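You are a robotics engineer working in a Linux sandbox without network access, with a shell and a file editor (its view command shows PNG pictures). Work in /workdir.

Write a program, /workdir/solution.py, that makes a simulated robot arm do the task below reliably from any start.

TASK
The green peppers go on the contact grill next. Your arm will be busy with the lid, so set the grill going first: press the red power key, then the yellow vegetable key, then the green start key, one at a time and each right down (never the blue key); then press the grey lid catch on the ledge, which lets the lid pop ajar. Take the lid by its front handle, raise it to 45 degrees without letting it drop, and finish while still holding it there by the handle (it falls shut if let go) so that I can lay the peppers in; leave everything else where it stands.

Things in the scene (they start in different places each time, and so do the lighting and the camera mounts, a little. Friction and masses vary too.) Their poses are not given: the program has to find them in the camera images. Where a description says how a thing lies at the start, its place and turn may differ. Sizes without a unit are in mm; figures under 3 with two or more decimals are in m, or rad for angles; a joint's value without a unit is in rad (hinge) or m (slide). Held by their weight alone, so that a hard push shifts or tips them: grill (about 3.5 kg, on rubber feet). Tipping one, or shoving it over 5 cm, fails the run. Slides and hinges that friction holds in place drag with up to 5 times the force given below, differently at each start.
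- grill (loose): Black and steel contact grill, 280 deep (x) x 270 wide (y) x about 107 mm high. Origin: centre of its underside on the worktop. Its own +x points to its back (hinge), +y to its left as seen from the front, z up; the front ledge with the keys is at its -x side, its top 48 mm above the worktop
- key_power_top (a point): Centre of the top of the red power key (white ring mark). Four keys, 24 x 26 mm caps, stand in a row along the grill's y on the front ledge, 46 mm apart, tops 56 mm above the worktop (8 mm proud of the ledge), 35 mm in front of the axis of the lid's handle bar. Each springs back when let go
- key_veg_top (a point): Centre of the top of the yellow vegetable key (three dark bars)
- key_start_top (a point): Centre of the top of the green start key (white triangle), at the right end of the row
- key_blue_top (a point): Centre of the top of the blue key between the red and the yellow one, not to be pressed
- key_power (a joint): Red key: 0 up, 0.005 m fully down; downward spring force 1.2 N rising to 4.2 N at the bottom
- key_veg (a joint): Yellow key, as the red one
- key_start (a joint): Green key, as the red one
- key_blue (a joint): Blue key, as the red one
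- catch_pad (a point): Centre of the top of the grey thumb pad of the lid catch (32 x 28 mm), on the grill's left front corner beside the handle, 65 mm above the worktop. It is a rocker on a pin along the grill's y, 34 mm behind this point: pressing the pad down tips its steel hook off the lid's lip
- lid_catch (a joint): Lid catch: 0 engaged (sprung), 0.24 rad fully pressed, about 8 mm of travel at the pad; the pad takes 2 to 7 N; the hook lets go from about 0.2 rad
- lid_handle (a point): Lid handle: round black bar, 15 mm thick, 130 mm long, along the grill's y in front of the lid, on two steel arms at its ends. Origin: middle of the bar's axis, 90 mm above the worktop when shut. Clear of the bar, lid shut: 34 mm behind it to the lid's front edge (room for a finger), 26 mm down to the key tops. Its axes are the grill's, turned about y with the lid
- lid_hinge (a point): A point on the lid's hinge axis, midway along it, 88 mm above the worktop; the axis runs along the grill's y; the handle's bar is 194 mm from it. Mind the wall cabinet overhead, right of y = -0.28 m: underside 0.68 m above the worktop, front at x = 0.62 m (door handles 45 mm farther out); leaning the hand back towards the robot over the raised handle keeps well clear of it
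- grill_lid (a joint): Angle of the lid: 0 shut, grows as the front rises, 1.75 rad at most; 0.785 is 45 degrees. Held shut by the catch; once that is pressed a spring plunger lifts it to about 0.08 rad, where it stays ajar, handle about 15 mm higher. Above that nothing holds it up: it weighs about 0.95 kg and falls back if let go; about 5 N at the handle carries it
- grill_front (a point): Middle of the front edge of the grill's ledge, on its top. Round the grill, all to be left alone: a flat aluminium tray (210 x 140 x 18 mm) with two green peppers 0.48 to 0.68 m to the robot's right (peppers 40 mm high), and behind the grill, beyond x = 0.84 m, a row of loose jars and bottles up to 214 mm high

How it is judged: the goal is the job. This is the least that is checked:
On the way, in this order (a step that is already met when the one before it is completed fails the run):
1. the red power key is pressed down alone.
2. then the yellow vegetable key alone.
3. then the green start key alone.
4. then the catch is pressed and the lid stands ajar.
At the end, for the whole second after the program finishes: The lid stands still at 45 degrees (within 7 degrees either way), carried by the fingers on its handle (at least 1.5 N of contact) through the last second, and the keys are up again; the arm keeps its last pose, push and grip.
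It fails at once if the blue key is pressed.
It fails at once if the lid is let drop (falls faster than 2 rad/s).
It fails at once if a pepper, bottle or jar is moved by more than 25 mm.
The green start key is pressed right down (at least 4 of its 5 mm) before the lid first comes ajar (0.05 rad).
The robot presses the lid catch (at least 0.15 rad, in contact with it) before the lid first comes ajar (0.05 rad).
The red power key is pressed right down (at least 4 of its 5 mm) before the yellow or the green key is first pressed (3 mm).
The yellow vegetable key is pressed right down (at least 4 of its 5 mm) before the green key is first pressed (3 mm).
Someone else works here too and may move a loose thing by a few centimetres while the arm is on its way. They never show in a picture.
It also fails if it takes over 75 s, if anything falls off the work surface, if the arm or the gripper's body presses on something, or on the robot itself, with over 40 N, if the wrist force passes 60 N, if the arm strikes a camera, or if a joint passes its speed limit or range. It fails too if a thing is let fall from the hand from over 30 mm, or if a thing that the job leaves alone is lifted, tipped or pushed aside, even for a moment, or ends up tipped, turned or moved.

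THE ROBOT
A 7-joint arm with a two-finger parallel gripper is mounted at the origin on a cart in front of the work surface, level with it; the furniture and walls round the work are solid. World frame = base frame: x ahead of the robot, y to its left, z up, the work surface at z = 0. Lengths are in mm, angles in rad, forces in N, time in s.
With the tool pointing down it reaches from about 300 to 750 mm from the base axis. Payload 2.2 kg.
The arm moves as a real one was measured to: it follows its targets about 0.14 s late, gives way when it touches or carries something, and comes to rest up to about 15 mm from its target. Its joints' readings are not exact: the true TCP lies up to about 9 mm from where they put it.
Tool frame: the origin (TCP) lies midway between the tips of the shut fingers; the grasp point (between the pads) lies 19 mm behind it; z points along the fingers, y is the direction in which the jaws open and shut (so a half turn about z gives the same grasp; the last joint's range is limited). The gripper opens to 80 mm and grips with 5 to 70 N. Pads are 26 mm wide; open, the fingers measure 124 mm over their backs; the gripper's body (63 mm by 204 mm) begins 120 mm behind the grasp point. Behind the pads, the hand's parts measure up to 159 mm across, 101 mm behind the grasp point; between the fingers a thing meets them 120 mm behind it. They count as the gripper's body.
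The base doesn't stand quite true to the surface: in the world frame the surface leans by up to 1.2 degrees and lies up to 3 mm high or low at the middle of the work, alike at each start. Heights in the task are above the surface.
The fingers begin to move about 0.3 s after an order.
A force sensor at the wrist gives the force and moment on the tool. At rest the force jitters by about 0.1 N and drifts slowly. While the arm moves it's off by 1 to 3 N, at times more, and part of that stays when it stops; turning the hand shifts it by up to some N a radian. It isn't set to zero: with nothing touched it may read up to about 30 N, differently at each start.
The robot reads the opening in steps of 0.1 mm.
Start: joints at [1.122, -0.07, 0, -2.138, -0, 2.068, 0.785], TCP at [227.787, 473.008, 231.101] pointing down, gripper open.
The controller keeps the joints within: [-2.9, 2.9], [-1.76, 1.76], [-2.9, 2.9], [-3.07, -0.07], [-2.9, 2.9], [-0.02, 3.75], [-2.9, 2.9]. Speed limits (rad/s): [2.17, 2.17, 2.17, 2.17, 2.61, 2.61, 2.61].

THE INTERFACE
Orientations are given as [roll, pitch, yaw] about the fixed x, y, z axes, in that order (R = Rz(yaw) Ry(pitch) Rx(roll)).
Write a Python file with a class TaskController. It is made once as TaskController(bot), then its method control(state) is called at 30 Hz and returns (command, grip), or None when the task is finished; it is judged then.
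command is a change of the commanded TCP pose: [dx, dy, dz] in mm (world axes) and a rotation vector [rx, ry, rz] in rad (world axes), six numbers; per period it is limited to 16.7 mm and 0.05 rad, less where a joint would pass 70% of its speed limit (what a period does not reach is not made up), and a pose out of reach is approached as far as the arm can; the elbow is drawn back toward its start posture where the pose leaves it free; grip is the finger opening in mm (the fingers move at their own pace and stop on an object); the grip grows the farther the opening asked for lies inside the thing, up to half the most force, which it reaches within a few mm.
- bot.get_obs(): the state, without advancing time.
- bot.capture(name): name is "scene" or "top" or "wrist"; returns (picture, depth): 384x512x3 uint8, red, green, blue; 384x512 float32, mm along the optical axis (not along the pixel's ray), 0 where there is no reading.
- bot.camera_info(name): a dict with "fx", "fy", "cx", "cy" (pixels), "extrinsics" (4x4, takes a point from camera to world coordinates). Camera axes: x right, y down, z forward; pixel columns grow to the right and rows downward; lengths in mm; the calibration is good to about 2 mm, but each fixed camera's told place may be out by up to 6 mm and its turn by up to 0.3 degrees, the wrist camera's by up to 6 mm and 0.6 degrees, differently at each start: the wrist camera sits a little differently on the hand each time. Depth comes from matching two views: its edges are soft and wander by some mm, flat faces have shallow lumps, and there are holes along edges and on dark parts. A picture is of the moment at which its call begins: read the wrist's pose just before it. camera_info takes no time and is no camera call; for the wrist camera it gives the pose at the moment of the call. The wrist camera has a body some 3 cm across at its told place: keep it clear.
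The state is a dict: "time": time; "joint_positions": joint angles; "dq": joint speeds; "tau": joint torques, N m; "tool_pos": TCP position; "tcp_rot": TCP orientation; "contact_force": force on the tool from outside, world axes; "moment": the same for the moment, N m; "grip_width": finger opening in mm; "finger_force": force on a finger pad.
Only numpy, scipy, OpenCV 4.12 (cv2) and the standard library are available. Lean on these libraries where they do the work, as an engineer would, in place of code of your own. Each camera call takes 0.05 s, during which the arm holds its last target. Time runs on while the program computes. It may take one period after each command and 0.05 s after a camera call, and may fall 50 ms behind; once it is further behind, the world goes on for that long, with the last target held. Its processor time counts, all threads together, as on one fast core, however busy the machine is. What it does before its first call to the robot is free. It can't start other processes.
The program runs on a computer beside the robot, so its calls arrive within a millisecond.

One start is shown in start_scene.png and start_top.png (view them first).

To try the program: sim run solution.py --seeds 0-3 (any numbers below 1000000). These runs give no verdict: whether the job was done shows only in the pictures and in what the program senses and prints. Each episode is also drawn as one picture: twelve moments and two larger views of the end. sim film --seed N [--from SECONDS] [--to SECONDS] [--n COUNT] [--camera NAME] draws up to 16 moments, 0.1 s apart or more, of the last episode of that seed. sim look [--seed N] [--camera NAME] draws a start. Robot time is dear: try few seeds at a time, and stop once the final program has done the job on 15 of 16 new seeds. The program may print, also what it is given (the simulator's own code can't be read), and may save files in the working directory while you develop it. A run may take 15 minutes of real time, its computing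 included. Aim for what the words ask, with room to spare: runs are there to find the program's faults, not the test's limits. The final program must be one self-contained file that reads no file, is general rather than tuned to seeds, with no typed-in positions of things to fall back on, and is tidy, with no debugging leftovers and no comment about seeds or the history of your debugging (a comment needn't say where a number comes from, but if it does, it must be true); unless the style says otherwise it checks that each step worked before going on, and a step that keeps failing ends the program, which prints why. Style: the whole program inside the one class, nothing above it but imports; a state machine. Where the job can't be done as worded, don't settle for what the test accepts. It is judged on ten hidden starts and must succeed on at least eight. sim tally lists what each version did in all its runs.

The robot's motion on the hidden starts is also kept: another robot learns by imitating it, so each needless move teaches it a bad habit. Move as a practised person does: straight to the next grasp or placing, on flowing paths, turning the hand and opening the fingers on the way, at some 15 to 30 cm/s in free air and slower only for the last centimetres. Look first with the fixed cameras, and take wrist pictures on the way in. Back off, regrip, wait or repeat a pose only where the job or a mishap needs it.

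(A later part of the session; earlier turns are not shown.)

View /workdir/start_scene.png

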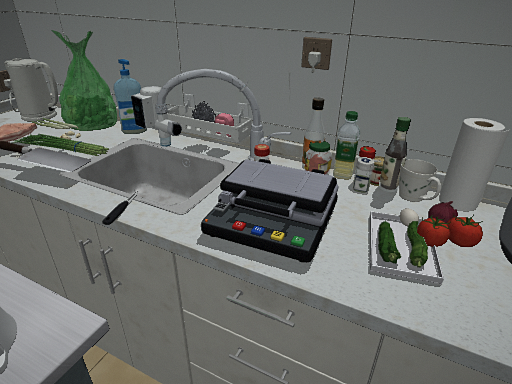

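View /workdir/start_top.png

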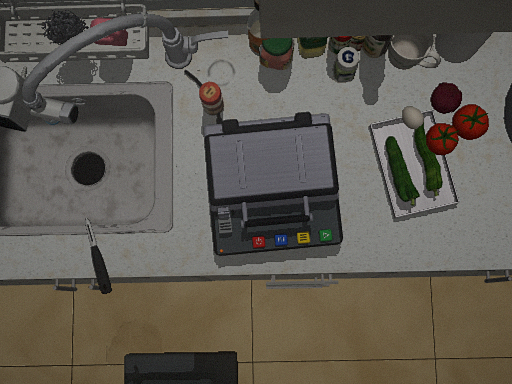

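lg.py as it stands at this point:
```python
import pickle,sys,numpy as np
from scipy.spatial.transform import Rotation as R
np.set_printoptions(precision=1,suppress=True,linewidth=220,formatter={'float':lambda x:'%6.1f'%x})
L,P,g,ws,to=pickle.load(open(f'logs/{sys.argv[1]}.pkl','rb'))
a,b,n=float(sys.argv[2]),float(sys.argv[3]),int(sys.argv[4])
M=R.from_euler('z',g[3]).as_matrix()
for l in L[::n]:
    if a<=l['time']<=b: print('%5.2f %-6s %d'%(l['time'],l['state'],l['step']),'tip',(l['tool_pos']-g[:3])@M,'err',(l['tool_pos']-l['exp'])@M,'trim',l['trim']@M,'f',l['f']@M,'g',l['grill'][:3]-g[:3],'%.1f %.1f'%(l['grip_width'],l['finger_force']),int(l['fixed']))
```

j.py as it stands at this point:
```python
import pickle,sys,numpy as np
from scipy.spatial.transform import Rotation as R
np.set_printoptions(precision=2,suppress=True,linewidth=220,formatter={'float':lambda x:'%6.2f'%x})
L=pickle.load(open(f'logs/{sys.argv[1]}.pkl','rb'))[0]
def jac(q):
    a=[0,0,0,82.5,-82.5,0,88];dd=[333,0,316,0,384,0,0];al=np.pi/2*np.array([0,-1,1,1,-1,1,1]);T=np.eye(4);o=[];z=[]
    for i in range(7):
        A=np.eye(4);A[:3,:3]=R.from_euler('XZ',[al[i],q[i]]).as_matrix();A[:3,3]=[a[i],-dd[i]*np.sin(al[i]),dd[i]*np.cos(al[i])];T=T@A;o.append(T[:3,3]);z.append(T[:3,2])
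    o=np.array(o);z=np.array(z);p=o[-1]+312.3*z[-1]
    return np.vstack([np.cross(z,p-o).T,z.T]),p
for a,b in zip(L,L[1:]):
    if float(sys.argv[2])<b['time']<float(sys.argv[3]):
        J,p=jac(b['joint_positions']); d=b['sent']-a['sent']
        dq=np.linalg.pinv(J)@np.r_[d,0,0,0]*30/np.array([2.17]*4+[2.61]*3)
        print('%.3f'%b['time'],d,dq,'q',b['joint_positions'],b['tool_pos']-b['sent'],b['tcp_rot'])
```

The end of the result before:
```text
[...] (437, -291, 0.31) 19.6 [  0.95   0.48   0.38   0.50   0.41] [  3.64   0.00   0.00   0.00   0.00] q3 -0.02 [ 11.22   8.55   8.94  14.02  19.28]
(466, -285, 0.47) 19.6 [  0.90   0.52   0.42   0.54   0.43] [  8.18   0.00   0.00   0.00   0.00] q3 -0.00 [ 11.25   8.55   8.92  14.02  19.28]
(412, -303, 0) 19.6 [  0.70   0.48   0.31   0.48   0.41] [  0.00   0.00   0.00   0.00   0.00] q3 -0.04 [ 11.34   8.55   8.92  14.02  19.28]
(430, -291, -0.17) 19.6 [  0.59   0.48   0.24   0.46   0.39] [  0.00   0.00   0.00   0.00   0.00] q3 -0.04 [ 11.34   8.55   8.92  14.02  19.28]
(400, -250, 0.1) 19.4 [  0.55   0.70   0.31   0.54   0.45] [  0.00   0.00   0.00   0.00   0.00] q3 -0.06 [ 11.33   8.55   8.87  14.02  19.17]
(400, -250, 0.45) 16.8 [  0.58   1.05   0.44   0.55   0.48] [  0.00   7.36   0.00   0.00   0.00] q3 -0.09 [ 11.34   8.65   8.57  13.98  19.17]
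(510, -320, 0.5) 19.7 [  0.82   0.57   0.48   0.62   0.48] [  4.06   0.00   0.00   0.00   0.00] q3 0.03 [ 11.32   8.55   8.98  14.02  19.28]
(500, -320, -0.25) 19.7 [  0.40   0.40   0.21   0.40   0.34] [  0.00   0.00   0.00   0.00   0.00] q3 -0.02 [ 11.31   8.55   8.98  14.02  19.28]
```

```bash
cd /workdir; rm logs/*; sed -i 's/s.P.append((s.obs\[.time.\],cam,r\[0\],r\[1\].astype(np.float16) if 0 else r\[1\]))/s.P.append((s.obs["time"],cam,r[0],r[1] if s.state=="finished" else None))/' wrap.txt; cat solution.py wrap.txt > dev.py; sim run dev.py --seeds 3; python3 lg.py 0 2.3 30 3
```

```text
seed 3: ran (19.73 s)
  peaks (forces smoothed over 0.04 s; joint_speed as a share of its limit): {'wrist_N': 14.15, 'joint_speed': 0.66}
  printed:
    Pressed the red key
    Pressed the yellow key
    Pressed the green key
    Pressed the catch
    The lid is ajar
    Holding the lid at 45.4 degrees
    log 0 grill [ 4.3974e+02 -2.9352e+02  5.6650e+01  3.0000e-01] bias [ 0.39 -5.85  0.21 -0.03] touch -3.14951726314645 bar [36.6594705   0.         43.21972335]
seed 3 drawn, picture: /workdir/pics/film_9_3.png
1 run
 2.35 travel 0 tip [  74.2  271.5  144.0] err [  -1.5   -2.6    0.4] trim [  -8.4    1.8    3.7] f [   0.2    1.3   -0.4] g [   1.2    2.8   -1.6] 80.0 0.0 0
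 2.45 travel 0 tip [  59.8  244.0  141.7] err [  -2.8   -4.5    0.1] trim [  -7.6    3.2    3.7] f [  -1.5    0.0    0.1] g [   1.2    2.8   -1.6] 80.0 0.0 0
 2.55 travel 0 tip [  46.2  218.4  139.7] err [  -3.6   -4.1    0.3] trim [  -6.4    4.8    3.6] f [  -2.0    0.4    0.1] g [   1.2    2.8   -1.6] 80.0 0.0 0
 2.70 travel 0 tip [  28.9  183.6  136.9] err [  -1.8    5.4    0.7] trim [  -5.5    3.1    3.1] f [  -0.8    0.7   -1.7] g [   3.0    0.7    5.6] 75.2 0.0 1
 2.80 travel 0 tip [  20.5  161.6  136.0] err [  -1.7    8.2   -0.2] trim [  -4.9    0.6    3.1] f [  -0.5    0.9   -0.6] g [   3.0    0.7    5.6] 66.0 0.0 1
 2.95 travel 0 tip [   5.9  122.6  133.7] err [  -4.6   14.5    3.8] trim [  -3.5   -6.7    1.9] f [  -2.3   -0.0   -0.5] g [   3.0    0.7    5.6] 51.0 0.0 1
 3.05 travel 0 tip [   0.8  100.6  130.1] err [  -5.8   15.4    7.9] trim [  -1.5  -11.9   -0.3] f [  -2.3    0.4    0.9] g [   3.0    0.7    5.6] 41.0 0.0 1
 3.20 travel 0 tip [  -1.5   67.6  111.8] err [  -5.0   11.0   17.3] trim [   0.7  -19.5   -8.6] f [  -2.1   -0.8    0.7] g [   1.4   -0.1    5.3] 26.1 0.0 1
 3.30 travel 0 tip [  -0.2   53.2   91.7] err [  -2.8    4.9   15.7] trim [   2.1  -21.9  -14.4] f [  -1.2   -0.9    0.7] g [   1.4   -0.1    5.3] 16.1 0.0 1
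 3.45 travel 0 tip [   1.0   40.8   53.3] err [  -1.0   -2.2    7.2] trim [   2.3  -22.0  -20.3] f [  -1.8    0.8   -0.9] g [   1.4   -0.1    5.3] 2.1 0.0 1
 3.55 travel 0 tip [   1.1   35.7   31.9] err [  -0.7   -6.3   -1.5] trim [   2.6  -20.2  -20.7] f [  -1.7    1.5   -0.8] g [   1.4   -0.1    5.3] 0.5 0.0 1
 3.70 travel 0 tip [   2.5   34.0   10.3] err [   1.0   -7.9   -8.9] trim [   2.3  -16.2  -17.2] f [  -0.2    0.4   -1.1] g [  -0.7    2.3    3.1] 0.5 0.0 1
 3.80 travel 0 tip [   2.4   35.2    3.9] err [   1.4   -7.7  -11.5] trim [   1.9  -13.4  -13.3] f [  -0.5    1.1   -1.4] g [  -0.7    2.3    3.1] 0.5 0.0 1
 3.95 travel 0 tip [   2.6   35.3    3.3] err [   1.9   -8.6  -10.4] trim [   0.7   -9.3   -7.7] f [  -1.0    1.1   -0.7] g [  -0.7    2.3    3.1] 0.5 0.0 1
 4.05 travel 0 tip [   1.1   33.4    5.5] err [   0.6  -10.8   -7.9] trim [   0.4   -5.7   -4.6] f [  -1.5    0.2   -0.3] g [  -0.7    2.3    3.1] 0.5 0.0 1
 4.20 travel 0 tip [   2.1   33.9   11.1] err [   1.7  -10.4   -2.1] trim [  -0.2    0.0   -2.6] f [  -0.3    0.1   -0.2] g [  -0.7    2.3    3.1] 0.5 0.0 1
 4.30 travel 0 tip [   2.4   37.3   13.9] err [   2.0   -7.0    0.7] trim [  -0.9    3.0   -2.6] f [  -0.8    0.3    0.1] g [  -0.7    2.3    3.1] 0.5 0.0 1
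 4.45 press  0 tip [   2.4   44.4   15.9] err [   2.0    0.0    2.7] trim [  -2.0    4.0   -3.5] f [  -0.5    0.5    0.6] g [  -0.7    2.3    3.1] 0.5 0.0 1
 4.55 press  0 tip [   1.8   47.5   15.9] err [   1.4    3.1    3.0] trim [  -2.6    3.2   -3.5] f [  -0.2    0.7    0.2] g [  -0.7    2.3    3.1] 0.5 0.0 1
 4.65 press  0 tip [   0.6   48.4   14.7] err [   0.2    4.1    3.9] trim [  -2.8    1.8   -3.5] f [  -0.2    0.7    0.1] g [  -0.7    2.3    3.1] 0.5 0.0 1
 4.75 press  0 tip [  -0.5   48.7   13.3] err [  -0.9    4.3    5.5] trim [  -2.6    0.3   -3.5] f [  -0.1    0.3   -0.1] g [  -0.7    2.3    3.1] 0.5 0.0 1
 4.85 press  0 tip [  -1.3   48.6   12.4] err [  -1.7    4.2    7.6] trim [  -2.1   -1.2   -3.5] f [  -0.3    0.7   -0.2] g [  -0.7    2.3    3.1] 0.5 0.0 1
 4.95 press  0 tip [  -1.0   48.7   11.8] err [  -1.4    4.3   10.2] trim [  -1.5   -2.6   -3.5] f [  -0.7    0.5   -0.0] g [  -0.7    2.3    3.1] 0.5 0.0 1
 5.05 press  0 tip [  -0.3   48.5   10.8] err [  -0.6    4.1   12.4] trim [  -1.2   -4.1   -3.5] f [   0.0    0.0   -0.1] g [  -0.7    2.3    3.1] 0.5 0.0 1
 5.15 press  0 tip [  -0.1   48.1    8.4] err [  -0.5    3.7   13.3] trim [  -1.1   -5.5   -3.5] f [  -0.0    0.2    0.1] g [  -0.7    2.3    3.1] 0.5 0.0 1
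 5.25 press  0 tip [  -0.5   47.5    5.0] err [  -0.9    3.1   13.0] trim [  -0.8   -6.6   -3.5] f [  -0.2   -0.1    0.2] g [  -0.7    2.3    3.1] 0.5 0.0 1
 5.35 press  0 tip [  -1.1   47.0    1.0] err [  -1.5    2.7   12.3] trim [  -0.3   -7.6   -3.5] f [   0.1    0.2    0.3] g [  -0.7    2.3    3.1] 0.5 0.2 1
 5.45 press  0 tip [  -1.0   46.9   -2.1] err [  -1.4    2.6   12.3] trim [  -0.2   -7.9   -3.5] f [  -0.6    0.6    2.8] g [  -0.7    2.3    3.1] 0.5 1.4 1
 5.55 press  0 tip [  -1.0   46.9   -3.9] err [  -1.4    2.5   13.0] trim [  -0.2   -7.9   -3.5] f [  -0.8    1.0    3.3] g [  -0.7    2.3    3.1] 0.5 1.8 1
 5.65 press  0 tip [  -1.0   46.8   -4.5] err [  -1.4    2.4   14.2] trim [  -0.2   -7.9   -3.5] f [  -1.2    1.5    4.5] g [  -0.7    2.3    3.1] 0.5 2.3 1
 5.75 press  0 tip [  -0.9   46.8   -4.7] err [  -1.3    2.4   15.6] trim [  -0.2   -7.9   -3.5] f [  -1.9    2.2    7.1] g [  -0.7    2.3    3.1] 0.5 3.5 1
 5.85 press  0 tip [  -0.9   46.7   -4.9] err [  -1.3    2.3   17.0] trim [  -0.2   -7.9   -3.5] f [  -2.8    2.9    9.3] g [  -0.7    2.3    3.1] 0.5 4.7 1
 5.95 travel 1 tip [  -0.8   46.6   -5.0] err [  -1.2    2.2   -0.0] trim [  -0.0   -8.2   -3.5] f [  -3.8    3.7   10.5] g [  -0.7    2.3    0.0] 0.5 5.3 1
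 6.05 travel 1 tip [  -0.5   45.8   -3.3] err [  -0.9    1.5    0.9] trim [   0.3   -8.8   -3.7] f [  -1.7    2.6    3.2] g [  -0.7    2.3    0.0] 0.5 1.7 1
 6.15 travel 1 tip [   0.8   43.3    2.1] err [   0.4   -0.9    0.2] trim [   0.4   -8.8   -3.9] f [  -0.5    0.3   -0.6] g [  -0.7    2.3    0.0] 0.5 0.0 1
 6.30 travel 1 tip [   3.0   36.4   16.3] err [   2.6   -2.7   -4.1] trim [  -0.6   -7.5   -2.0] f [  -0.0    0.8    0.2] g [  -0.7    2.3    0.0] 0.5 0.0 1
 6.40 travel 1 tip [   3.5   28.8   27.3] err [   3.3   -0.7   -0.8] trim [  -1.8   -7.0   -1.3] f [   0.6    2.0   -0.7] g [  -0.7    2.3    0.0] 0.5 0.0 1
 6.55 travel 1 tip [   0.8    6.6   42.9] err [   0.8    6.3   10.2] trim [  -2.8   -9.4   -4.7] f [  -0.5    0.6    0.4] g [  -0.7    2.3    0.0] 0.5 0.0 1
 6.65 travel 1 tip [  -3.8  -11.6   48.7] err [  -3.6    4.8   16.3] trim [  -2.0  -11.3   -9.9] f [   0.1    1.3    0.8] g [  -0.7    2.3    0.0] 0.5 0.0 1
 6.80 travel 1 tip [  -8.0  -37.8   42.4] err [  -7.6    1.2   17.6] trim [   1.5  -12.6  -19.3] f [  -0.5   -0.8    0.5] g [  -0.2    0.1    0.0] 0.5 0.0 1
 6.90 travel 1 tip [  -8.0  -46.8   28.2] err [  -7.5   -1.2   10.0] trim [   4.2  -12.5  -23.8] f [  -0.5   -0.6   -0.0] g [  -0.2    0.1    0.0] 0.5 0.0 1
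 7.05 press  1 tip [  -3.9  -51.1    3.9] err [  -3.3   -2.2   -7.5] trim [   6.7  -11.3  -22.7] f [   0.9    0.2   -1.2] g [  -0.2    0.1    0.0] 0.5 0.0 1
 7.15 press  1 tip [  -1.2  -51.7   -3.8] err [  -0.6   -2.2  -14.2] trim [   7.1  -10.8  -22.7] f [  -8.2    5.2   14.6] g [  -0.2    0.1    0.0] 0.5 9.1 1
 7.25 press  1 tip [   0.2  -53.1   -2.0] err [   0.8   -3.4  -11.1] trim [   7.1  -10.8  -22.7] f [  -1.4    1.1    3.2] g [  -0.2    0.1    0.0] 0.5 1.7 1
 7.35 travel 2 tip [   2.0  -53.7   -1.2] err [   2.6   -3.9   -9.6] trim [   6.5   -9.9  -20.4] f [  -1.8    1.0    2.7] g [  -0.2    0.1    0.0] 0.5 1.5 1
 7.45 travel 2 tip [   3.5  -54.5   -0.1] err [   4.1   -4.7  -11.2] trim [   5.3   -8.4  -16.8] f [  -1.4    1.6    1.5] g [  -0.2    0.1    0.0] 0.5 1.2 1
 7.55 travel 2 tip [   5.1  -55.7    5.0] err [   5.7   -5.2  -15.3] trim [   3.5   -6.6  -12.0] f [   0.3    0.4   -1.9] g [  -0.2    0.1    0.0] 0.5 0.0 1
 7.70 travel 2 tip [   6.7  -59.9   23.4] err [   7.3   -2.2  -14.3] trim [  -0.2   -5.0   -3.1] f [   0.2    0.8   -0.6] g [   0.0    0.4    0.0] 0.5 0.0 1
 7.80 travel 2 tip [   5.8  -66.5   37.3] err [   6.4   -0.2   -3.4] trim [  -2.6   -4.6   -0.5] f [  -0.3    0.1    1.2] g [   0.0    0.4    0.0] 0.5 0.0 1
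 7.95 travel 2 tip [  -0.0  -81.6   46.1] err [   0.6    4.3   15.6] trim [  -4.1   -6.7   -6.4] f [   0.1    0.7    2.0] g [   0.0    0.4    0.0] 0.5 0.0 1
 8.05 travel 2 tip [  -5.8  -87.7   40.2] err [  -5.1    4.3   17.7] trim [  -3.0   -8.2  -12.6] f [  -0.2   -0.1    1.2] g [   0.0    0.4    0.0] 0.5 0.0 1
 8.20 travel 2 tip [ -10.0  -92.0   19.9] err [  -9.3    3.1    7.5] trim [   1.6  -10.0  -18.8] f [  -1.5    0.2   -0.7] g [  -0.4   -0.0    0.0] 0.5 0.0 1
 8.30 travel 2 tip [  -7.9  -93.0    7.9] err [  -7.3    2.6   -2.8] trim [   4.5  -11.0  -19.0] f [  -0.6    0.9   -0.1] g [  -0.4   -0.0    0.0] 0.5 0.0 1
 8.45 press  2 tip [  -1.4  -94.8    0.7] err [  -0.9    1.0   -9.4] trim [   5.9  -11.9  -15.6] f [  -0.4    0.9    1.4] g [  -0.4   -0.0    0.0] 0.5 1.2 1
 8.55 press  2 tip [   2.0  -97.4    3.1] err [   2.5   -1.5   -6.7] trim [   5.4  -11.7  -15.6] f [   0.8    0.0    0.9] g [  -0.4   -0.0    0.0] 0.5 0.5 1
 8.65 press  2 tip [   3.8  -98.4    4.4] err [   4.3   -2.5   -3.2] trim [   4.1  -10.8  -15.6] f [   1.2    0.0    0.4] g [  -0.4   -0.0    0.0] 0.5 0.0 1
 8.75 press  2 tip [   3.9  -97.8    3.3] err [   4.3   -2.0   -1.4] trim [   2.6  -10.1  -15.6] f [   0.8    0.4    0.4] g [  -0.4   -0.0    0.0] 0.5 0.4 1
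 8.85 press  2 tip [   3.8  -98.0    1.7] err [   4.2   -2.1    0.1] trim [   1.1   -9.3  -15.6] f [   1.1    0.5    1.7] g [  -0.4   -0.0    0.0] 0.5 0.9 1
 8.95 press  2 tip [   3.8  -98.1    0.2] err [   4.2   -2.2    1.6] trim [   0.6   -9.1  -15.6] f [   1.3    0.7    2.6] g [  -0.4   -0.0    0.0] 0.5 1.3 1
 9.05 press  2 tip [   3.9  -98.1   -0.8] err [   4.3   -2.2    2.8] trim [   0.6   -9.1  -15.6] f [   0.8    1.1    2.9] g [  -0.4   -0.0    0.0] 0.5 1.6 1
 9.15 press  2 tip [   3.9  -98.1   -1.5] err [   4.3   -2.2    3.9] trim [   0.6   -9.1  -15.6] f [   0.4    0.9    3.7] g [  -0.4   -0.0    0.0] 0.5 1.8 1
 9.25 press  2 tip [   3.9  -98.2   -2.1] err [   4.4   -2.3    4.9] trim [   0.6   -9.1  -15.6] f [  -0.1    1.2    4.2] g [  -0.4   -0.0    0.0] 0.5 2.0 1
 9.35 press  2 tip [   4.0  -98.2   -2.4] err [   4.4   -2.3    6.2] trim [   0.6   -9.1  -15.6] f [  -1.0    2.1    6.5] g [  -0.4   -0.0    0.0] 0.5 3.3 1
 9.45 press  2 tip [   4.0  -98.2   -2.5] err [   4.4   -2.3    7.7] trim [   0.6   -9.1  -15.6] f [  -1.2    2.1    7.4] g [  -0.4   -0.0    0.0] 0.5 3.6 1
 9.55 press  2 tip [   4.0  -98.3   -2.6] err [   4.4   -2.3    9.2] trim [   0.6   -9.1  -15.6] f [  -1.3    2.4    8.2] g [  -0.4   -0.0    0.0] 0.5 4.0 1
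 9.65 travel 3 tip [   4.0  -98.3   -2.7] err [   4.4   -2.4   -0.0] trim [   0.1   -8.8  -15.6] f [  -1.3    2.7    8.8] g [  -0.4   -0.0    0.0] 0.5 4.4 1
 9.75 travel 3 tip [   4.0  -98.5   -1.9] err [   4.4   -2.7   -0.3] trim [  -1.5   -7.9  -15.6] f [   0.2    2.1    4.0] g [  -0.4   -0.0    0.0] 0.5 1.9 1
 9.85 travel 3 tip [   4.0  -98.7    0.3] err [   4.6   -3.4   -5.2] trim [  -3.1   -6.8  -14.4] f [   0.4    1.3    1.8] g [  -0.4   -0.0    0.0] 0.5 1.3 1
10.00 travel 3 tip [   3.7  -97.6   11.9] err [   5.5  -11.4  -13.0] trim [  -5.8   -2.3   -8.3] f [   1.0   -0.7   -0.7] g [  -0.2    0.2    0.0] 0.5 0.0 1
10.10 travel 3 tip [   2.6  -90.6   21.8] err [   5.9  -17.9  -11.4] trim [  -7.8    3.4   -4.0] f [   1.3   -1.7   -0.2] g [  -0.2    0.2    0.0] 0.5 0.0 1
10.25 travel 3 tip [  -1.3  -58.4   35.6] err [   4.8  -16.9   -2.6] trim [ -10.6   13.0   -1.2] f [   1.0   -0.7    0.3] g [  -0.2    0.2    0.0] 0.5 0.0 1
10.35 travel 3 tip [  -4.7  -31.6   42.3] err [   2.7   -7.5    3.1] trim [ -11.8   16.8   -1.7] f [   0.3   -0.5    0.1] g [  -0.2    0.2    0.0] 0.5 0.0 1
10.50 travel 3 tip [  -8.6   12.0   45.9] err [  -0.2    3.8    5.9] trim [ -12.1   16.5   -4.6] f [  -0.6    1.3    0.9] g [   0.0    0.0    0.0] 0.5 0.0 1
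10.60 travel 3 tip [ -10.3   37.1   45.4] err [  -2.1   11.4    5.0] trim [ -11.6   13.3   -6.5] f [   0.2    0.0    0.1] g [   0.0    0.0    0.0] 0.5 0.0 1
10.75 travel 3 tip [ -10.7   68.0   42.4] err [  -5.4   10.1    1.2] trim [  -9.3    7.5   -7.7] f [   1.0    1.3   -1.0] g [   0.0    0.0    0.0] 0.5 0.0 1
10.85 travel 3 tip [  -7.6   84.1   41.3] err [  -6.3    9.4   -0.5] trim [  -7.2    4.2   -7.7] f [   0.6    0.7   -0.7] g [   0.0    0.0    0.0] 0.5 0.0 1
11.00 travel 3 tip [   7.5  104.2   42.1] err [  -7.7    5.3    0.4] trim [  -3.2    1.0   -7.6] f [   1.1    0.4   -0.2] g [   0.0    0.0    0.0] 0.5 0.0 1
11.10 travel 3 tip [  19.8  112.8   43.0] err [  -5.7    7.4    4.4] trim [  -1.0   -1.3   -8.6] f [   1.4    0.9    0.3] g [   0.0    0.0    0.0] 0.5 0.0 1
11.25 travel 3 tip [  30.1  116.8   37.5] err [  -4.7    9.1   11.2] trim [   1.5   -6.0  -13.8] f [   1.1    1.4    0.2] g [   0.0    0.0    0.0] 0.5 0.0 1
11.35 travel 3 tip [  31.5  114.8   29.2] err [  -4.9    6.9    7.8] trim [   3.2   -8.7  -17.1] f [   0.5    0.6    0.1] g [   0.0    0.0    0.0] 0.5 0.0 1
11.50 press  3 tip [  33.6  110.7   17.9] err [  -3.3    2.7   -1.5] trim [   5.3  -10.8  -17.7] f [  -0.2   -0.5   -0.6] g [   0.0    0.0    0.0] 0.5 0.0 1
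11.60 press  3 tip [  35.5  108.2   14.1] err [  -1.4    0.2   -5.0] trim [   6.0  -11.1  -17.7] f [  -0.0   -0.6   -0.3] g [   0.0    0.0    0.0] 0.5 0.0 1
11.70 press  3 tip [  37.3  106.1   12.4] err [   0.3   -1.9   -5.0] trim [   6.0  -10.7  -17.7] f [  -0.0   -0.7   -0.0] g [   0.0    0.0    0.0] 0.5 0.0 1
11.80 press  3 tip [  38.1  105.0   10.7] err [   1.1   -3.0   -4.0] trim [   5.7   -9.8  -17.7] f [  -0.1   -0.6   -0.1] g [   0.0    0.0    0.0] 0.5 0.0 1
11.90 press  3 tip [  38.3  104.8    8.5] err [   1.3   -3.2   -3.2] trim [   5.5   -9.1  -17.7] f [  -0.6   -0.0    3.2] g [   0.0    0.0    0.0] 0.5 1.8 1
12.00 press  3 tip [  38.3  104.7    7.8] err [   1.3   -3.3   -0.8] trim [   5.5   -9.1  -17.7] f [  -1.7    0.9    4.9] g [   0.0    0.0    0.0] 0.5 2.4 1
12.10 press  3 tip [  38.3  104.7    7.8] err [   1.3   -3.3    1.3] trim [   5.5   -9.1  -17.7] f [  -2.3    0.5    5.0] g [   0.0    0.0    0.0] 0.5 2.5 1
12.20 press  3 tip [  38.3  104.7    7.7] err [   1.3   -3.3    2.9] trim [   5.5   -9.1  -17.7] f [  -2.5    0.9    5.3] g [   0.0    0.0    0.0] 0.5 2.6 1
12.30 press  3 tip [  38.2  104.7    7.0] err [   1.2   -3.3    4.0] trim [   5.5   -9.1  -17.7] f [  -2.8    1.0    5.7] g [   0.0    0.0    0.0] 0.5 2.7 1
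12.40 press  3 tip [  38.0  104.6    5.9] err [   1.0   -3.4    4.4] trim [   5.5   -9.1  -17.7] f [  -3.0    0.9    6.2] g [   0.0    0.0    0.0] 0.5 2.9 1
12.50 press  3 tip [  37.7  104.6    4.3] err [   0.7   -3.4    4.5] trim [   5.5   -9.1  -17.7] f [  -3.1    1.1    6.0] g [   0.0    0.0    0.0] 0.5 3.1 1
12.60 press  3 tip [  37.5  104.6    2.8] err [   0.5   -3.4    4.5] trim [   5.5   -9.1  -17.7] f [  -3.2    1.3    6.1] g [   0.0    0.0    0.0] 0.5 3.3 1
12.70 press  3 tip [  37.4  104.5    1.2] err [   0.4   -3.5    4.6] trim [   5.5   -9.1  -17.7] f [  -3.0    0.9    4.3] g [   0.0    0.0    0.0] 0.5 2.3 1
12.80 press  3 tip [  37.3  104.5   -1.0] err [   0.3   -3.5    3.9] trim [   5.5   -9.1  -17.7] f [  -3.5    1.2    6.6] g [   0.0    0.0    0.0] 0.5 3.6 1
12.90 press  3 tip [  37.4  104.3   -1.6] err [   0.4   -3.7    4.9] trim [   5.5   -9.1  -17.7] f [  -5.7    3.4   12.3] g [   0.0    0.0    0.0] 0.5 6.8 1
13.00 travel 4 tip [  37.4  104.4   -1.6] err [   0.4   -3.6    0.0] trim [   5.4   -8.6  -17.7] f [  -5.6    3.1   12.5] g [   0.0    0.0    0.0] 0.5 6.8 1
13.10 travel 4 tip [  37.5  104.3   -1.1] err [   0.5   -3.7   -0.5] trim [   5.2   -7.3  -17.7] f [  -4.8    2.4    7.7] g [   0.0    0.0    0.0] 0.5 4.3 1
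13.20 travel 4 tip [  37.4  104.5    0.4] err [   0.9   -3.5   -6.2] trim [   5.0   -6.1  -16.2] f [  -2.9    0.9    3.7] g [   0.0    0.0    0.0] 0.5 2.5 1
13.35 travel 4 tip [  39.1  104.1   12.4] err [   4.6   -3.1  -17.9] trim [   3.3   -4.4   -8.3] f [  -0.0   -1.1    0.2] g [   0.0    0.0    0.0] 2.6 0.0 1
13.45 travel 4 tip [  39.3  103.1   27.7] err [   6.9   -2.0  -20.1] trim [   1.0   -3.6   -1.4] f [   0.5   -0.2   -1.7] g [   0.0    0.0    0.0] 11.3 0.0 1
13.60 travel 4 tip [  36.2   94.2   67.4] err [   9.0    3.3   -7.4] trim [  -3.5   -4.4    5.3] f [   0.1   -1.0   -1.1] g [   0.0    0.0    0.0] 26.2 0.0 1
13.70 travel 4 tip [  32.1   82.2   92.2] err [   6.5    4.8    7.8] trim [  -6.1   -6.0    4.3] f [  -0.4    0.5    1.3] g [   0.0    0.0    0.0] 35.5 0.0 1
13.85 travel 4 tip [  22.9   55.1  111.1] err [  -0.6    8.3   22.2] trim [  -7.1   -9.9   -5.6] f [  -0.8   -1.7    1.1] g [   0.0    0.0    0.0] 37.9 0.0 1
13.95 travel 4 tip [  16.1   37.2  109.5] err [  -7.3    6.9   23.8] trim [  -5.3  -12.5  -13.9] f [  -1.2   -0.2    2.0] g [   0.0    0.0    0.0] 38.0 0.0 1
14.10 travel 4 tip [  13.5   11.6   84.8] err [ -14.4    2.2   18.6] trim [   1.4  -14.5  -25.0] f [  -1.8   -0.7    0.7] g [   0.0    0.0    0.0] 38.0 0.0 1
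14.20 travel 4 tip [  18.6    1.5   59.7] err [ -12.2   -2.3    6.1] trim [   6.1  -14.3  -28.7] f [  -0.6   -1.0   -0.8] g [   0.0    0.0    0.0] 38.0 0.0 1
14.35 travel 4 tip [  31.9   -4.8   25.9] err [  -4.6   -5.5  -10.8] trim [   9.7  -11.6  -25.6] f [   1.1   -0.9   -1.6] g [   0.0    0.0    0.0] 38.0 0.0 1
14.45 travel 4 tip [  38.0   -4.6   11.7] err [  -0.6   -4.8  -19.4] trim [  10.3   -9.9  -19.6] f [   0.4   -0.1   -1.9] g [   0.0    0.0    0.0] 38.0 0.0 1
14.60 travel 4 tip [  44.1   -5.2    9.8] err [   4.3   -5.2  -17.9] trim [   8.8   -7.4   -9.4] f [  -0.1   -0.5   -0.1] g [   0.0    0.0    0.0] 38.0 0.0 1
14.70 travel 4 tip [  45.9   -6.4   12.4] err [   5.7   -6.4  -10.7] trim [   6.9   -5.2   -4.9] f [  -1.8   -0.2   -0.6] g [   0.0    0.0    0.0] 38.0 0.5 1
14.85 travel 4 tip [  46.6   -6.5   16.6] err [   6.2   -6.5   -4.2] trim [   3.8   -1.8   -1.7] f [  -0.4   -1.0    0.2] g [   0.0    0.0    0.0] 38.0 0.0 1
14.95 travel 4 tip [  47.0   -6.3   20.5] err [   6.6   -6.3   -0.0] trim [   1.5    0.4   -1.2] f [  -0.1   -0.4   -0.1] g [   0.0    0.0    0.0] 38.0 0.0 1
15.10 travel 4 tip [  46.5   -5.1   24.5] err [   6.1   -5.1    4.1] trim [  -1.9    3.3   -2.9] f [  -0.0   -0.9    0.5] g [   0.0    0.0    0.0] 38.0 0.0 1
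15.20 travel 4 tip [  44.7   -2.9   24.6] err [   4.4   -2.9    4.1] trim [  -3.6    4.6   -4.4] f [   0.1   -0.7    0.7] g [   0.0    0.0    0.0] 38.0 0.0 1
15.35 grip   4 tip [  40.8    1.7   22.3] err [   0.5    1.7    1.8] trim [  -4.5    4.4   -5.8] f [  -0.0   -0.3   -0.2] g [   0.0    0.0    0.0] 38.0 0.0 1
15.45 grip   4 tip [  39.3    3.5   21.1] err [  -1.0    3.5    0.5] trim [  -4.3    3.3   -6.1] f [  -0.3   -0.6   -0.0] g [   0.0    0.0    0.0] 38.0 0.0 1
15.55 grip   4 tip [  38.9    4.0   20.6] err [  -1.4    4.0    0.1] trim [  -3.8    1.9   -6.1] f [   0.1   -0.6   -0.4] g [   0.0    0.0    0.0] 38.0 0.0 1
15.65 grip   4 tip [  38.9    4.0   20.6] err [  -1.4    4.0    0.1] trim [  -3.3    0.5   -6.2] f [   0.3   -0.7   -0.0] g [   0.0    0.0    0.0] 38.0 0.0 1
15.75 grip   4 tip [  38.8    3.9   20.6] err [  -1.4    3.9    0.1] trim [  -2.8   -0.8   -6.2] f [   0.4   -0.7   -0.1] g [   0.0    0.0    0.0] 31.8 0.0 1
15.85 grip   4 tip [  38.5    3.6   20.6] err [  -1.7    3.6    0.1] trim [  -2.3   -2.1   -6.2] f [   0.2   -0.7   -0.2] g [   0.0    0.0    0.0] 22.3 0.0 1
15.95 lift   4 tip [  40.6    3.3   21.3] err [   0.4    3.3    0.8] trim [  -2.3   -2.1   -6.2] f [  -2.9   -1.9    1.8] g [   0.0    0.0    0.0] 12.4 14.6 1
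16.05 lift   4 tip [  40.5    3.2   21.4] err [   0.3    3.2    0.9] trim [  -2.3   -2.1   -6.5] f [   0.3    0.8    0.8] g [   0.0    0.0    0.0] 11.8 35.0 1
16.15 lift   4 tip [  40.5    3.2   21.4] err [   0.3    3.2    0.4] trim [  -2.3   -2.1   -6.8] f [   0.2    0.7    0.8] g [   0.0    0.0    0.0] 11.8 35.0 1
16.25 lift   4 tip [  40.6    3.2   21.6] err [   0.1    3.2   -1.7] trim [  -2.3   -2.1   -6.5] f [   0.1    0.5   -1.0] g [   0.0    0.0    0.0] 11.8 35.0 1
16.35 lift   4 tip [  40.7    3.2   22.5] err [  -0.2    3.2   -4.9] trim [  -2.1   -2.1   -5.2] f [   0.3   -0.3   -2.1] g [   0.0    0.0    0.0] 11.8 35.0 1
16.45 lift   4 tip [  41.0    3.3   27.1] err [  -0.5    3.3   -6.4] trim [  -1.7   -2.1   -3.1] f [  -0.6    0.3   -1.1] g [   0.0    0.0    0.0] 11.8 35.0 1
16.55 lift   4 tip [  41.7    3.4   34.1] err [  -0.9    3.4   -7.1] trim [  -1.2   -2.1   -0.7] f [  -0.4   -1.7   -5.7] g [   0.0    0.0    0.0] 11.8 35.0 1
16.65 lift   4 tip [  42.8    3.6   41.9] err [  -1.6    3.6   -8.3] trim [  -0.4   -2.1    2.0] f [  -1.4   -1.4   -5.6] g [   0.0    0.0    0.0] 11.8 35.0 1
16.75 lift   4 tip [  44.6    3.8   51.9] err [  -2.3    3.8   -8.1] trim [   0.5   -2.1    4.8] f [  -1.0   -1.6   -6.3] g [   0.0    0.0    0.0] 11.8 35.0 1
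16.85 lift   4 tip [  47.5    3.9   64.5] err [  -2.6    3.9   -6.1] trim [   1.5   -2.1    7.2] f [  -1.1   -0.7   -6.6] g [   0.0    0.0    0.0] 11.8 35.0 1
16.95 lift   4 tip [  51.8    4.1   78.5] err [  -2.4    4.1   -2.9] trim [   2.3   -2.1    8.7] f [  -1.6   -0.2   -5.1] g [   0.0    0.0    0.0] 11.8 35.0 1
17.05 lift   4 tip [  57.2    4.3   92.6] err [  -1.7    4.3    0.5] trim [   2.5   -2.1    9.1] f [  -0.5   -0.3   -4.9] g [   0.0    0.0    0.0] 11.8 35.0 1
17.15 lift   4 tip [  63.1    4.3  105.2] err [  -1.1    4.3    2.7] trim [   2.3   -2.1    8.8] f [  -0.5   -0.1   -5.7] g [   0.0    0.0    0.0] 11.8 35.0 1
17.25 lift   4 tip [  68.8    4.4  115.6] err [  -1.1    4.4    3.5] trim [   1.9   -2.1    8.2] f [   0.1   -1.4   -6.7] g [   0.0    0.0    0.0] 11.8 35.0 1
17.35 lift   4 tip [  74.1    4.5  123.9] err [  -1.7    4.5    3.0] trim [   1.5   -2.1    7.8] f [  -0.3   -0.9   -5.7] g [   0.0    0.0    0.0] 11.8 35.0 1
17.45 lift   4 tip [  79.0    4.6  131.1] err [  -2.5    4.6    2.5] trim [   1.4   -2.1    7.7] f [  -0.3   -1.0   -6.3] g [   0.0    0.0    0.0] 11.8 35.0 1
17.55 lift   4 tip [  84.0    4.6  137.7] err [  -2.9    4.6    2.6] trim [   1.5   -2.1    7.7] f [  -0.1   -1.0   -6.2] g [   0.0    0.0    0.0] 11.8 35.0 1
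17.65 lift   4 tip [  88.7    4.7  143.6] err [  -2.7    4.7    3.4] trim [   1.4   -2.1    7.6] f [   1.0   -1.9   -6.8] g [   0.0    0.0    0.0] 11.8 35.0 1
17.75 lift   4 tip [  92.6    4.7  148.1] err [  -2.2    4.7    4.3] trim [   1.1   -2.1    7.3] f [   2.1   -2.3   -7.0] g [   0.0    0.0    0.0] 11.8 35.0 1
17.85 lift   4 tip [  95.0    4.7  150.7] err [  -1.9    4.7    4.8] trim [   0.6   -2.1    6.9] f [   1.7   -1.3   -7.0] g [   0.0    0.0    0.0] 11.8 35.0 1
17.95 lift   4 tip [  95.4    4.7  151.1] err [  -2.1    4.7    4.5] trim [   0.2   -2.1    6.4] f [   1.7   -1.7   -6.6] g [   0.0    0.0    0.0] 11.8 35.0 1
18.05 hold   4 tip [  95.4    4.7  151.1] err [  -2.3    4.7    4.3] trim [   0.0   -2.1    6.3] f [   1.7   -1.8   -6.7] g [   0.0    0.0    0.0] 11.8 35.0 1
18.15 hold   4 tip [  95.4    4.7  151.1] err [  -2.3    4.7    4.2] trim [   0.0   -2.1    6.3] f [   1.6   -1.8   -6.5] g [   0.0    0.0    0.0] 11.8 35.0 1
18.25 hold   4 tip [  95.4    4.7  151.1] err [  -2.4    4.7    4.2] trim [   0.0   -2.1    6.3] f [   1.7   -1.9   -6.6] g [   0.0    0.0    0.0] 11.8 35.0 1
```

View /workdir/pics/film_9_3.png

```bash
cd /workdir; python3 j.py 0 5.9 7.3; python3 -c "
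import pickle
L=pickle.load(open('logs/0.pkl','rb'))[0]
print(L[0]['grill'])
for l in L[::15]: print('%.1f'%l['time'],l['grill'].round(2),l['bar'])"
```

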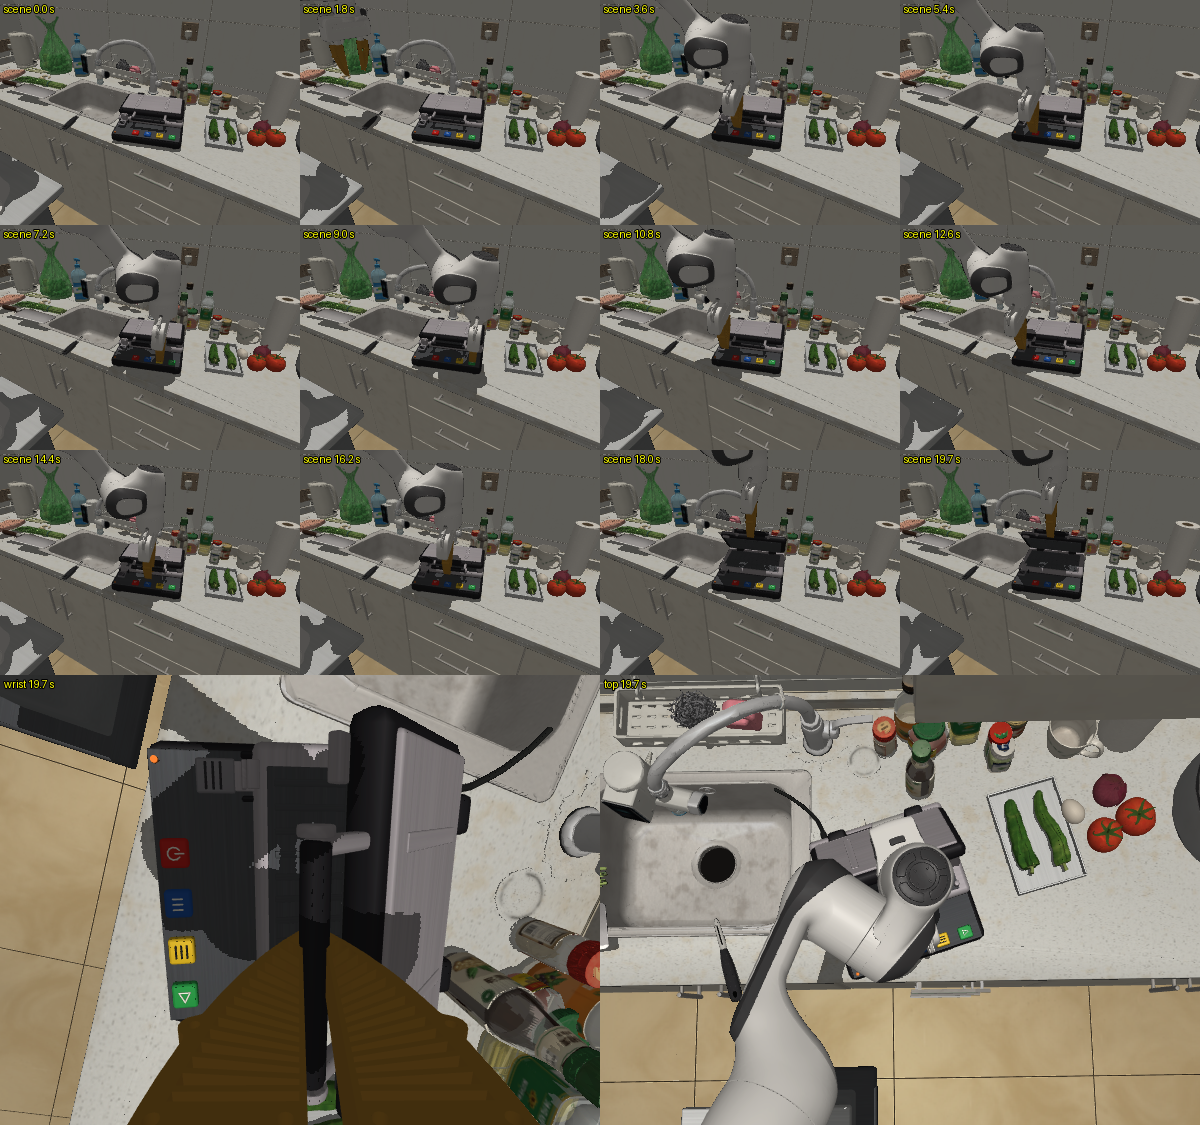

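```text
5.917 [ -0.00   0.00  12.50] [  0.05  -0.48  -0.16  -0.01  -0.53  -0.31   0.42] q [ -0.16   0.09  -0.40  -2.51   0.35   2.67  -1.94] [ -4.07   9.39   9.10] [  2.99  -0.01   1.86]
5.950 [  0.22  -0.23   8.61] [  0.03  -0.32  -0.11   0.01  -0.36  -0.22   0.28] q [ -0.16   0.09  -0.39  -2.51   0.35   2.67  -1.94] [ -4.25   9.58   0.48] [  2.99  -0.01   1.86]
5.983 [  0.21  -0.26   2.45] [  0.01  -0.08  -0.03   0.01  -0.10  -0.07   0.08] q [ -0.17   0.09  -0.39  -2.51   0.35   2.67  -1.94] [ -4.26   9.67  -1.77] [  2.99  -0.01   1.86]
6.017 [  0.23  -0.34   3.27] [  0.01  -0.11  -0.04   0.02  -0.13  -0.09   0.10] q [ -0.17   0.09  -0.39  -2.51   0.35   2.67  -1.94] [ -4.44   9.84  -4.48] [  2.99  -0.01   1.87]
6.050 [  0.26  -0.49   4.11] [  0.01  -0.14  -0.05   0.02  -0.16  -0.11   0.12] q [ -0.17   0.09  -0.38  -2.51   0.34   2.66  -1.94] [ -4.45  10.01  -7.59] [  2.99  -0.01   1.87]
6.083 [  0.31  -0.79   4.91] [  0.01  -0.16  -0.06   0.03  -0.18  -0.14   0.13] q [ -0.18   0.09  -0.38  -2.50   0.33   2.66  -1.93] [ -4.23  10.31 -11.09] [  2.99  -0.01   1.87]
6.117 [  0.39  -1.24   4.99] [ -0.00  -0.15  -0.06   0.05  -0.17  -0.15   0.12] q [ -0.18   0.09  -0.38  -2.50   0.33   2.65  -1.93] [ -3.94  10.85 -14.29] [  2.99  -0.01   1.87]
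6.150 [  0.48  -1.75   4.38] [ -0.01  -0.11  -0.05   0.07  -0.14  -0.14   0.08] q [ -0.18   0.08  -0.38  -2.50   0.32   2.65  -1.92] [ -3.62  11.72 -16.49] [  2.99  -0.00   1.88]
6.183 [  0.60  -2.33   3.59] [ -0.02  -0.07  -0.05   0.09  -0.10  -0.13   0.04] q [ -0.19   0.08  -0.38  -2.49   0.31   2.64  -1.92] [ -3.35  12.92 -17.53] [  2.99  -0.00   1.88]
6.217 [  2.25  -9.61   6.59] [ -0.12   0.03  -0.12   0.36  -0.09  -0.30  -0.07] q [ -0.19   0.07  -0.37  -2.49   0.29   2.63  -1.91] [ -4.72  21.30 -21.17] [  2.99  -0.00   1.88]
6.300 [  1.35  -5.55   1.61] [ -0.07   0.10  -0.05   0.21   0.03  -0.11  -0.11] q [ -0.20   0.06  -0.37  -2.48   0.27   2.61  -1.89] [ -3.66  23.32 -14.13] [  2.99  -0.00   1.88]
6.333 [  1.50  -6.19   1.16] [ -0.08   0.14  -0.05   0.23   0.06  -0.11  -0.14] q [ -0.21   0.06  -0.37  -2.47   0.27   2.60  -1.89] [ -4.24  27.78 -11.71] [  2.99  -0.00   1.88]
6.367 [  1.52  -6.33   0.71] [ -0.08   0.16  -0.05   0.24   0.07  -0.10  -0.15] q [ -0.21   0.05  -0.37  -2.46   0.27   2.59  -1.89] [ -4.86  31.82  -8.73] [  2.99  -0.00   1.88]
6.400 [  1.54  -6.41   0.26] [ -0.08   0.18  -0.05   0.24   0.09  -0.09  -0.16] q [ -0.22   0.05  -0.37  -2.45   0.26   2.58  -1.89] [ -5.41  35.15  -5.27] [  2.99  -0.00   1.87]
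6.433 [  3.02 -11.28  -0.41] [ -0.13   0.35  -0.08   0.43   0.18  -0.13  -0.30] q [ -0.22   0.05  -0.37  -2.44   0.26   2.57  -1.89] [ -7.36  42.56  -1.27] [  2.98  -0.00   1.87]
6.467 [  3.03 -11.74  -3.03] [ -0.14   0.45  -0.07   0.43   0.26  -0.06  -0.37] q [ -0.23   0.05  -0.37  -2.43   0.26   2.56  -1.89] [ -9.33  49.80   5.30] [  2.98  -0.00   1.87]
6.550 [  1.98  -6.96  -2.33] [ -0.08   0.29  -0.04   0.26   0.17  -0.03  -0.22] q [ -0.26   0.05  -0.37  -2.40   0.26   2.54  -1.91] [ -9.48  43.15  16.10] [  2.98   0.00   1.86]
6.583 [  1.80  -5.69  -2.78] [ -0.07   0.27  -0.02   0.22   0.16  -0.00  -0.19] q [ -0.27   0.06  -0.37  -2.39   0.26   2.53  -1.91] [-10.90  42.93  21.50] [  2.98   0.00   1.86]
6.617 [  1.76  -4.96  -3.49] [ -0.06   0.27  -0.01   0.19   0.16   0.03  -0.19] q [ -0.27   0.06  -0.37  -2.37   0.26   2.52  -1.92] [-12.36  41.56  26.96] [  2.98   0.00   1.86]
6.650 [  1.66  -4.01  -4.24] [ -0.05   0.27   0.00   0.16   0.17   0.05  -0.17] q [ -0.29   0.07  -0.37  -2.36   0.27   2.51  -1.93] [-13.60  39.05  32.42] [  2.98   0.01   1.86]
6.683 [  1.86  -4.16  -7.20] [ -0.06   0.36   0.02   0.15   0.24   0.13  -0.23] q [ -0.30   0.08  -0.37  -2.35   0.27   2.51  -1.95] [-14.84  36.71  39.97] [  2.98   0.01   1.86]
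6.717 [  2.86  -2.68 -10.41] [ -0.04   0.45   0.06   0.12   0.30   0.22  -0.24] q [ -0.31   0.09  -0.36  -2.33   0.28   2.51  -1.96] [-16.88  33.09  49.78] [  2.98   0.01   1.86]
6.800 [  1.03  -0.36  -4.38] [ -0.01   0.16   0.04   0.02   0.11   0.10  -0.08] q [ -0.33   0.13  -0.35  -2.30   0.30   2.51  -1.99] [-15.60  19.99  48.10] [  2.98   0.01   1.86]
6.833 [  0.98  -0.02  -3.71] [ -0.01   0.13   0.03   0.02   0.09   0.08  -0.06] q [ -0.34   0.15  -0.35  -2.29   0.31   2.51  -2.00] [-15.90  16.33  47.78] [  2.98   0.01   1.86]
6.867 [  0.91   0.17  -2.94] [ -0.00   0.10   0.03   0.01   0.07   0.07  -0.04] q [ -0.35   0.17  -0.34  -2.28   0.32   2.51  -2.01] [-15.89  13.39  45.96] [  2.98   0.01   1.86]
6.900 [  0.82   0.29  -1.46] [  0.00   0.06   0.02   0.01   0.03   0.03  -0.01] q [ -0.36   0.19  -0.34  -2.27   0.32   2.51  -2.02] [-15.61  10.98  42.07] [  2.98   0.01   1.86]
6.933 [  0.71   0.36  -0.74] [  0.01   0.03   0.01   0.01   0.02   0.02   0.00] q [ -0.36   0.21  -0.33  -2.26   0.33   2.52  -2.02] [-15.13   9.09  37.14] [  2.99   0.00   1.86]
6.967 [  1.05   0.89   1.04] [  0.03  -0.02   0.00   0.01  -0.03  -0.02   0.05] q [ -0.37   0.22  -0.32  -2.25   0.34   2.52  -2.03] [-14.97   7.24  30.33] [  2.99   0.00   1.86]
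7.050 [  0.30   0.34   0.88] [  0.01  -0.03  -0.01   0.00  -0.02  -0.02   0.03] q [ -0.38   0.26  -0.30  -2.24   0.34   2.54  -2.03] [-12.46   6.46  16.58] [  3.00  -0.00   1.86]
7.083 [  0.19   0.29  -1.07] [ -0.00   0.03   0.01  -0.00   0.02   0.03  -0.01] q [ -0.38   0.27  -0.30  -2.23   0.34   2.54  -2.03] [-11.66   6.40  13.77] [  3.00  -0.00   1.86]
7.117 [  0.08   0.25  -0.53] [  0.00   0.01   0.01  -0.01   0.01   0.01  -0.00] q [ -0.39   0.28  -0.30  -2.23   0.34   2.54  -2.03] [-10.81   6.32  11.62] [  3.01  -0.00   1.87]
7.150 [  0.00  -0.01  -0.00] [ -0.00   0.00  -0.00   0.00   0.00  -0.00  -0.00] q [ -0.39   0.28  -0.29  -2.22   0.34   2.54  -2.03] [ -9.98   6.24  10.47] [  3.01  -0.00   1.87]
7.183 [  0.00  -0.01  -0.00] [ -0.00   0.00  -0.00   0.00   0.00  -0.00  -0.00] q [ -0.39   0.28  -0.29  -2.22   0.34   2.54  -2.03] [ -9.69   5.99  10.94] [  3.01  -0.00   1.87]
7.217 [  0.00  -0.01  -0.00] [ -0.00   0.00  -0.00   0.00   0.00  -0.00  -0.00] q [ -0.39   0.28  -0.29  -2.22   0.34   2.54  -2.03] [ -9.06   5.57  11.76] [  3.00  -0.00   1.87]
7.250 [  0.00  -0.01  -0.00] [ -0.00   0.00  -0.00   0.00   0.00  -0.00  -0.00] q [ -0.40   0.28  -0.29  -2.22   0.34   2.54  -2.03] [ -8.21   5.30  12.30] [  3.00  -0.00   1.87]
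7.283 [  0.00  -0.00  -0.00] [ -0.00   0.00  -0.00   0.00   0.00  -0.00  -0.00] q [ -0.40   0.28  -0.28  -2.22   0.34   2.54  -2.03] [ -7.47   5.26  12.65] [  3.00  -0.00   1.87]
[ 4.40934478e+02 -2.90724839e+02  5.50635452e+01  3.16497604e-01]
0.0 [ 4.4093e+02 -2.9072e+02  5.5060e+01  3.2000e-01] None
0.7 [ 4.4093e+02 -2.9072e+02  5.5060e+01  3.2000e-01] None
1.1 [ 4.4093e+02 -2.9072e+02  5.5060e+01  3.2000e-01] None
1.7 [ 4.4093e+02 -2.9072e+02  5.5060e+01  3.2000e-01] None
2.2 [ 4.4093e+02 -2.9072e+02  5.5060e+01  3.2000e-01] None
2.8 [ 4.4272e+02 -2.9285e+02  6.2220e+01  3.2000e-01] None
3.5 [ 4.4115e+02 -2.9359e+02  6.1970e+01  2.9000e-01] None
4.0 [ 4.3905e+02 -2.9124e+02  5.9800e+01  2.9000e-01] None
4.7 [ 4.3905e+02 -2.9124e+02  5.9800e+01  2.9000e-01] None
5.2 [ 4.3905e+02 -2.9124e+02  5.9800e+01  2.9000e-01] None
5.7 [ 4.3905e+02 -2.9124e+02  5.9800e+01  2.9000e-01] None
6.2 [ 4.3905e+02 -2.9124e+02  5.6650e+01  2.9000e-01] None
6.8 [ 4.3955e+02 -2.9340e+02  5.6650e+01  2.9000e-01] None
7.3 [ 4.3955e+02 -2.9340e+02  5.6650e+01  2.9000e-01] None
8.0 [ 4.3978e+02 -2.9315e+02  5.6650e+01  2.9000e-01] None
8.6 [ 4.3931e+02 -2.9356e+02  5.6650e+01  3.0000e-01] None
9.1 [ 4.3931e+02 -2.9356e+02  5.6650e+01  3.0000e-01] None
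9.6 [ 4.3931e+02 -2.9356e+02  5.6650e+01  3.0000e-01] None
10.1 [ 4.3955e+02 -2.9332e+02  5.6650e+01  3.0000e-01] None
10.8 [ 4.3974e+02 -2.9352e+02  5.6650e+01  3.0000e-01] None
11.3 [ 4.3974e+02 -2.9352e+02  5.6650e+01  3.0000e-01] None
11.9 [ 4.3974e+02 -2.9352e+02  5.6650e+01  3.0000e-01] None
12.4 [ 4.3974e+02 -2.9352e+02  5.6650e+01  3.0000e-01] None
12.9 [ 4.3974e+02 -2.9352e+02  5.6650e+01  3.0000e-01] None
13.4 [ 4.3974e+02 -2.9352e+02  5.6650e+01  3.0000e-01] None
14.1 [ 4.3974e+02 -2.9352e+02  5.6650e+01  3.0000e-01] [36.44804869  0.         50.08395574]
14.7 [ 4.3974e+02 -2.9352e+02  5.6650e+01  3.0000e-01] [36.83536987  0.         43.07085454]
15.3 [ 4.3974e+02 -2.9352e+02  5.6650e+01  3.0000e-01] [36.6594705   0.         43.21972335]
15.8 [ 4.3974e+02 -2.9352e+02  5.6650e+01  3.0000e-01] [36.6594705   0.         43.21972335]
16.4 [ 4.3974e+02 -2.9352e+02  5.6650e+01  3.0000e-01] [36.6594705   0.         43.21972335]
16.9 [ 4.3974e+02 -2.9352e+02  5.6650e+01  3.0000e-01] [36.6594705   0.         43.21972335]
17.4 [ 4.3974e+02 -2.9352e+02  5.6650e+01  3.0000e-01] [36.6594705   0.         43.21972335]
17.9 [ 4.3974e+02 -2.9352e+02  5.6650e+01  3.0000e-01] [36.6594705   0.         43.21972335]
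```

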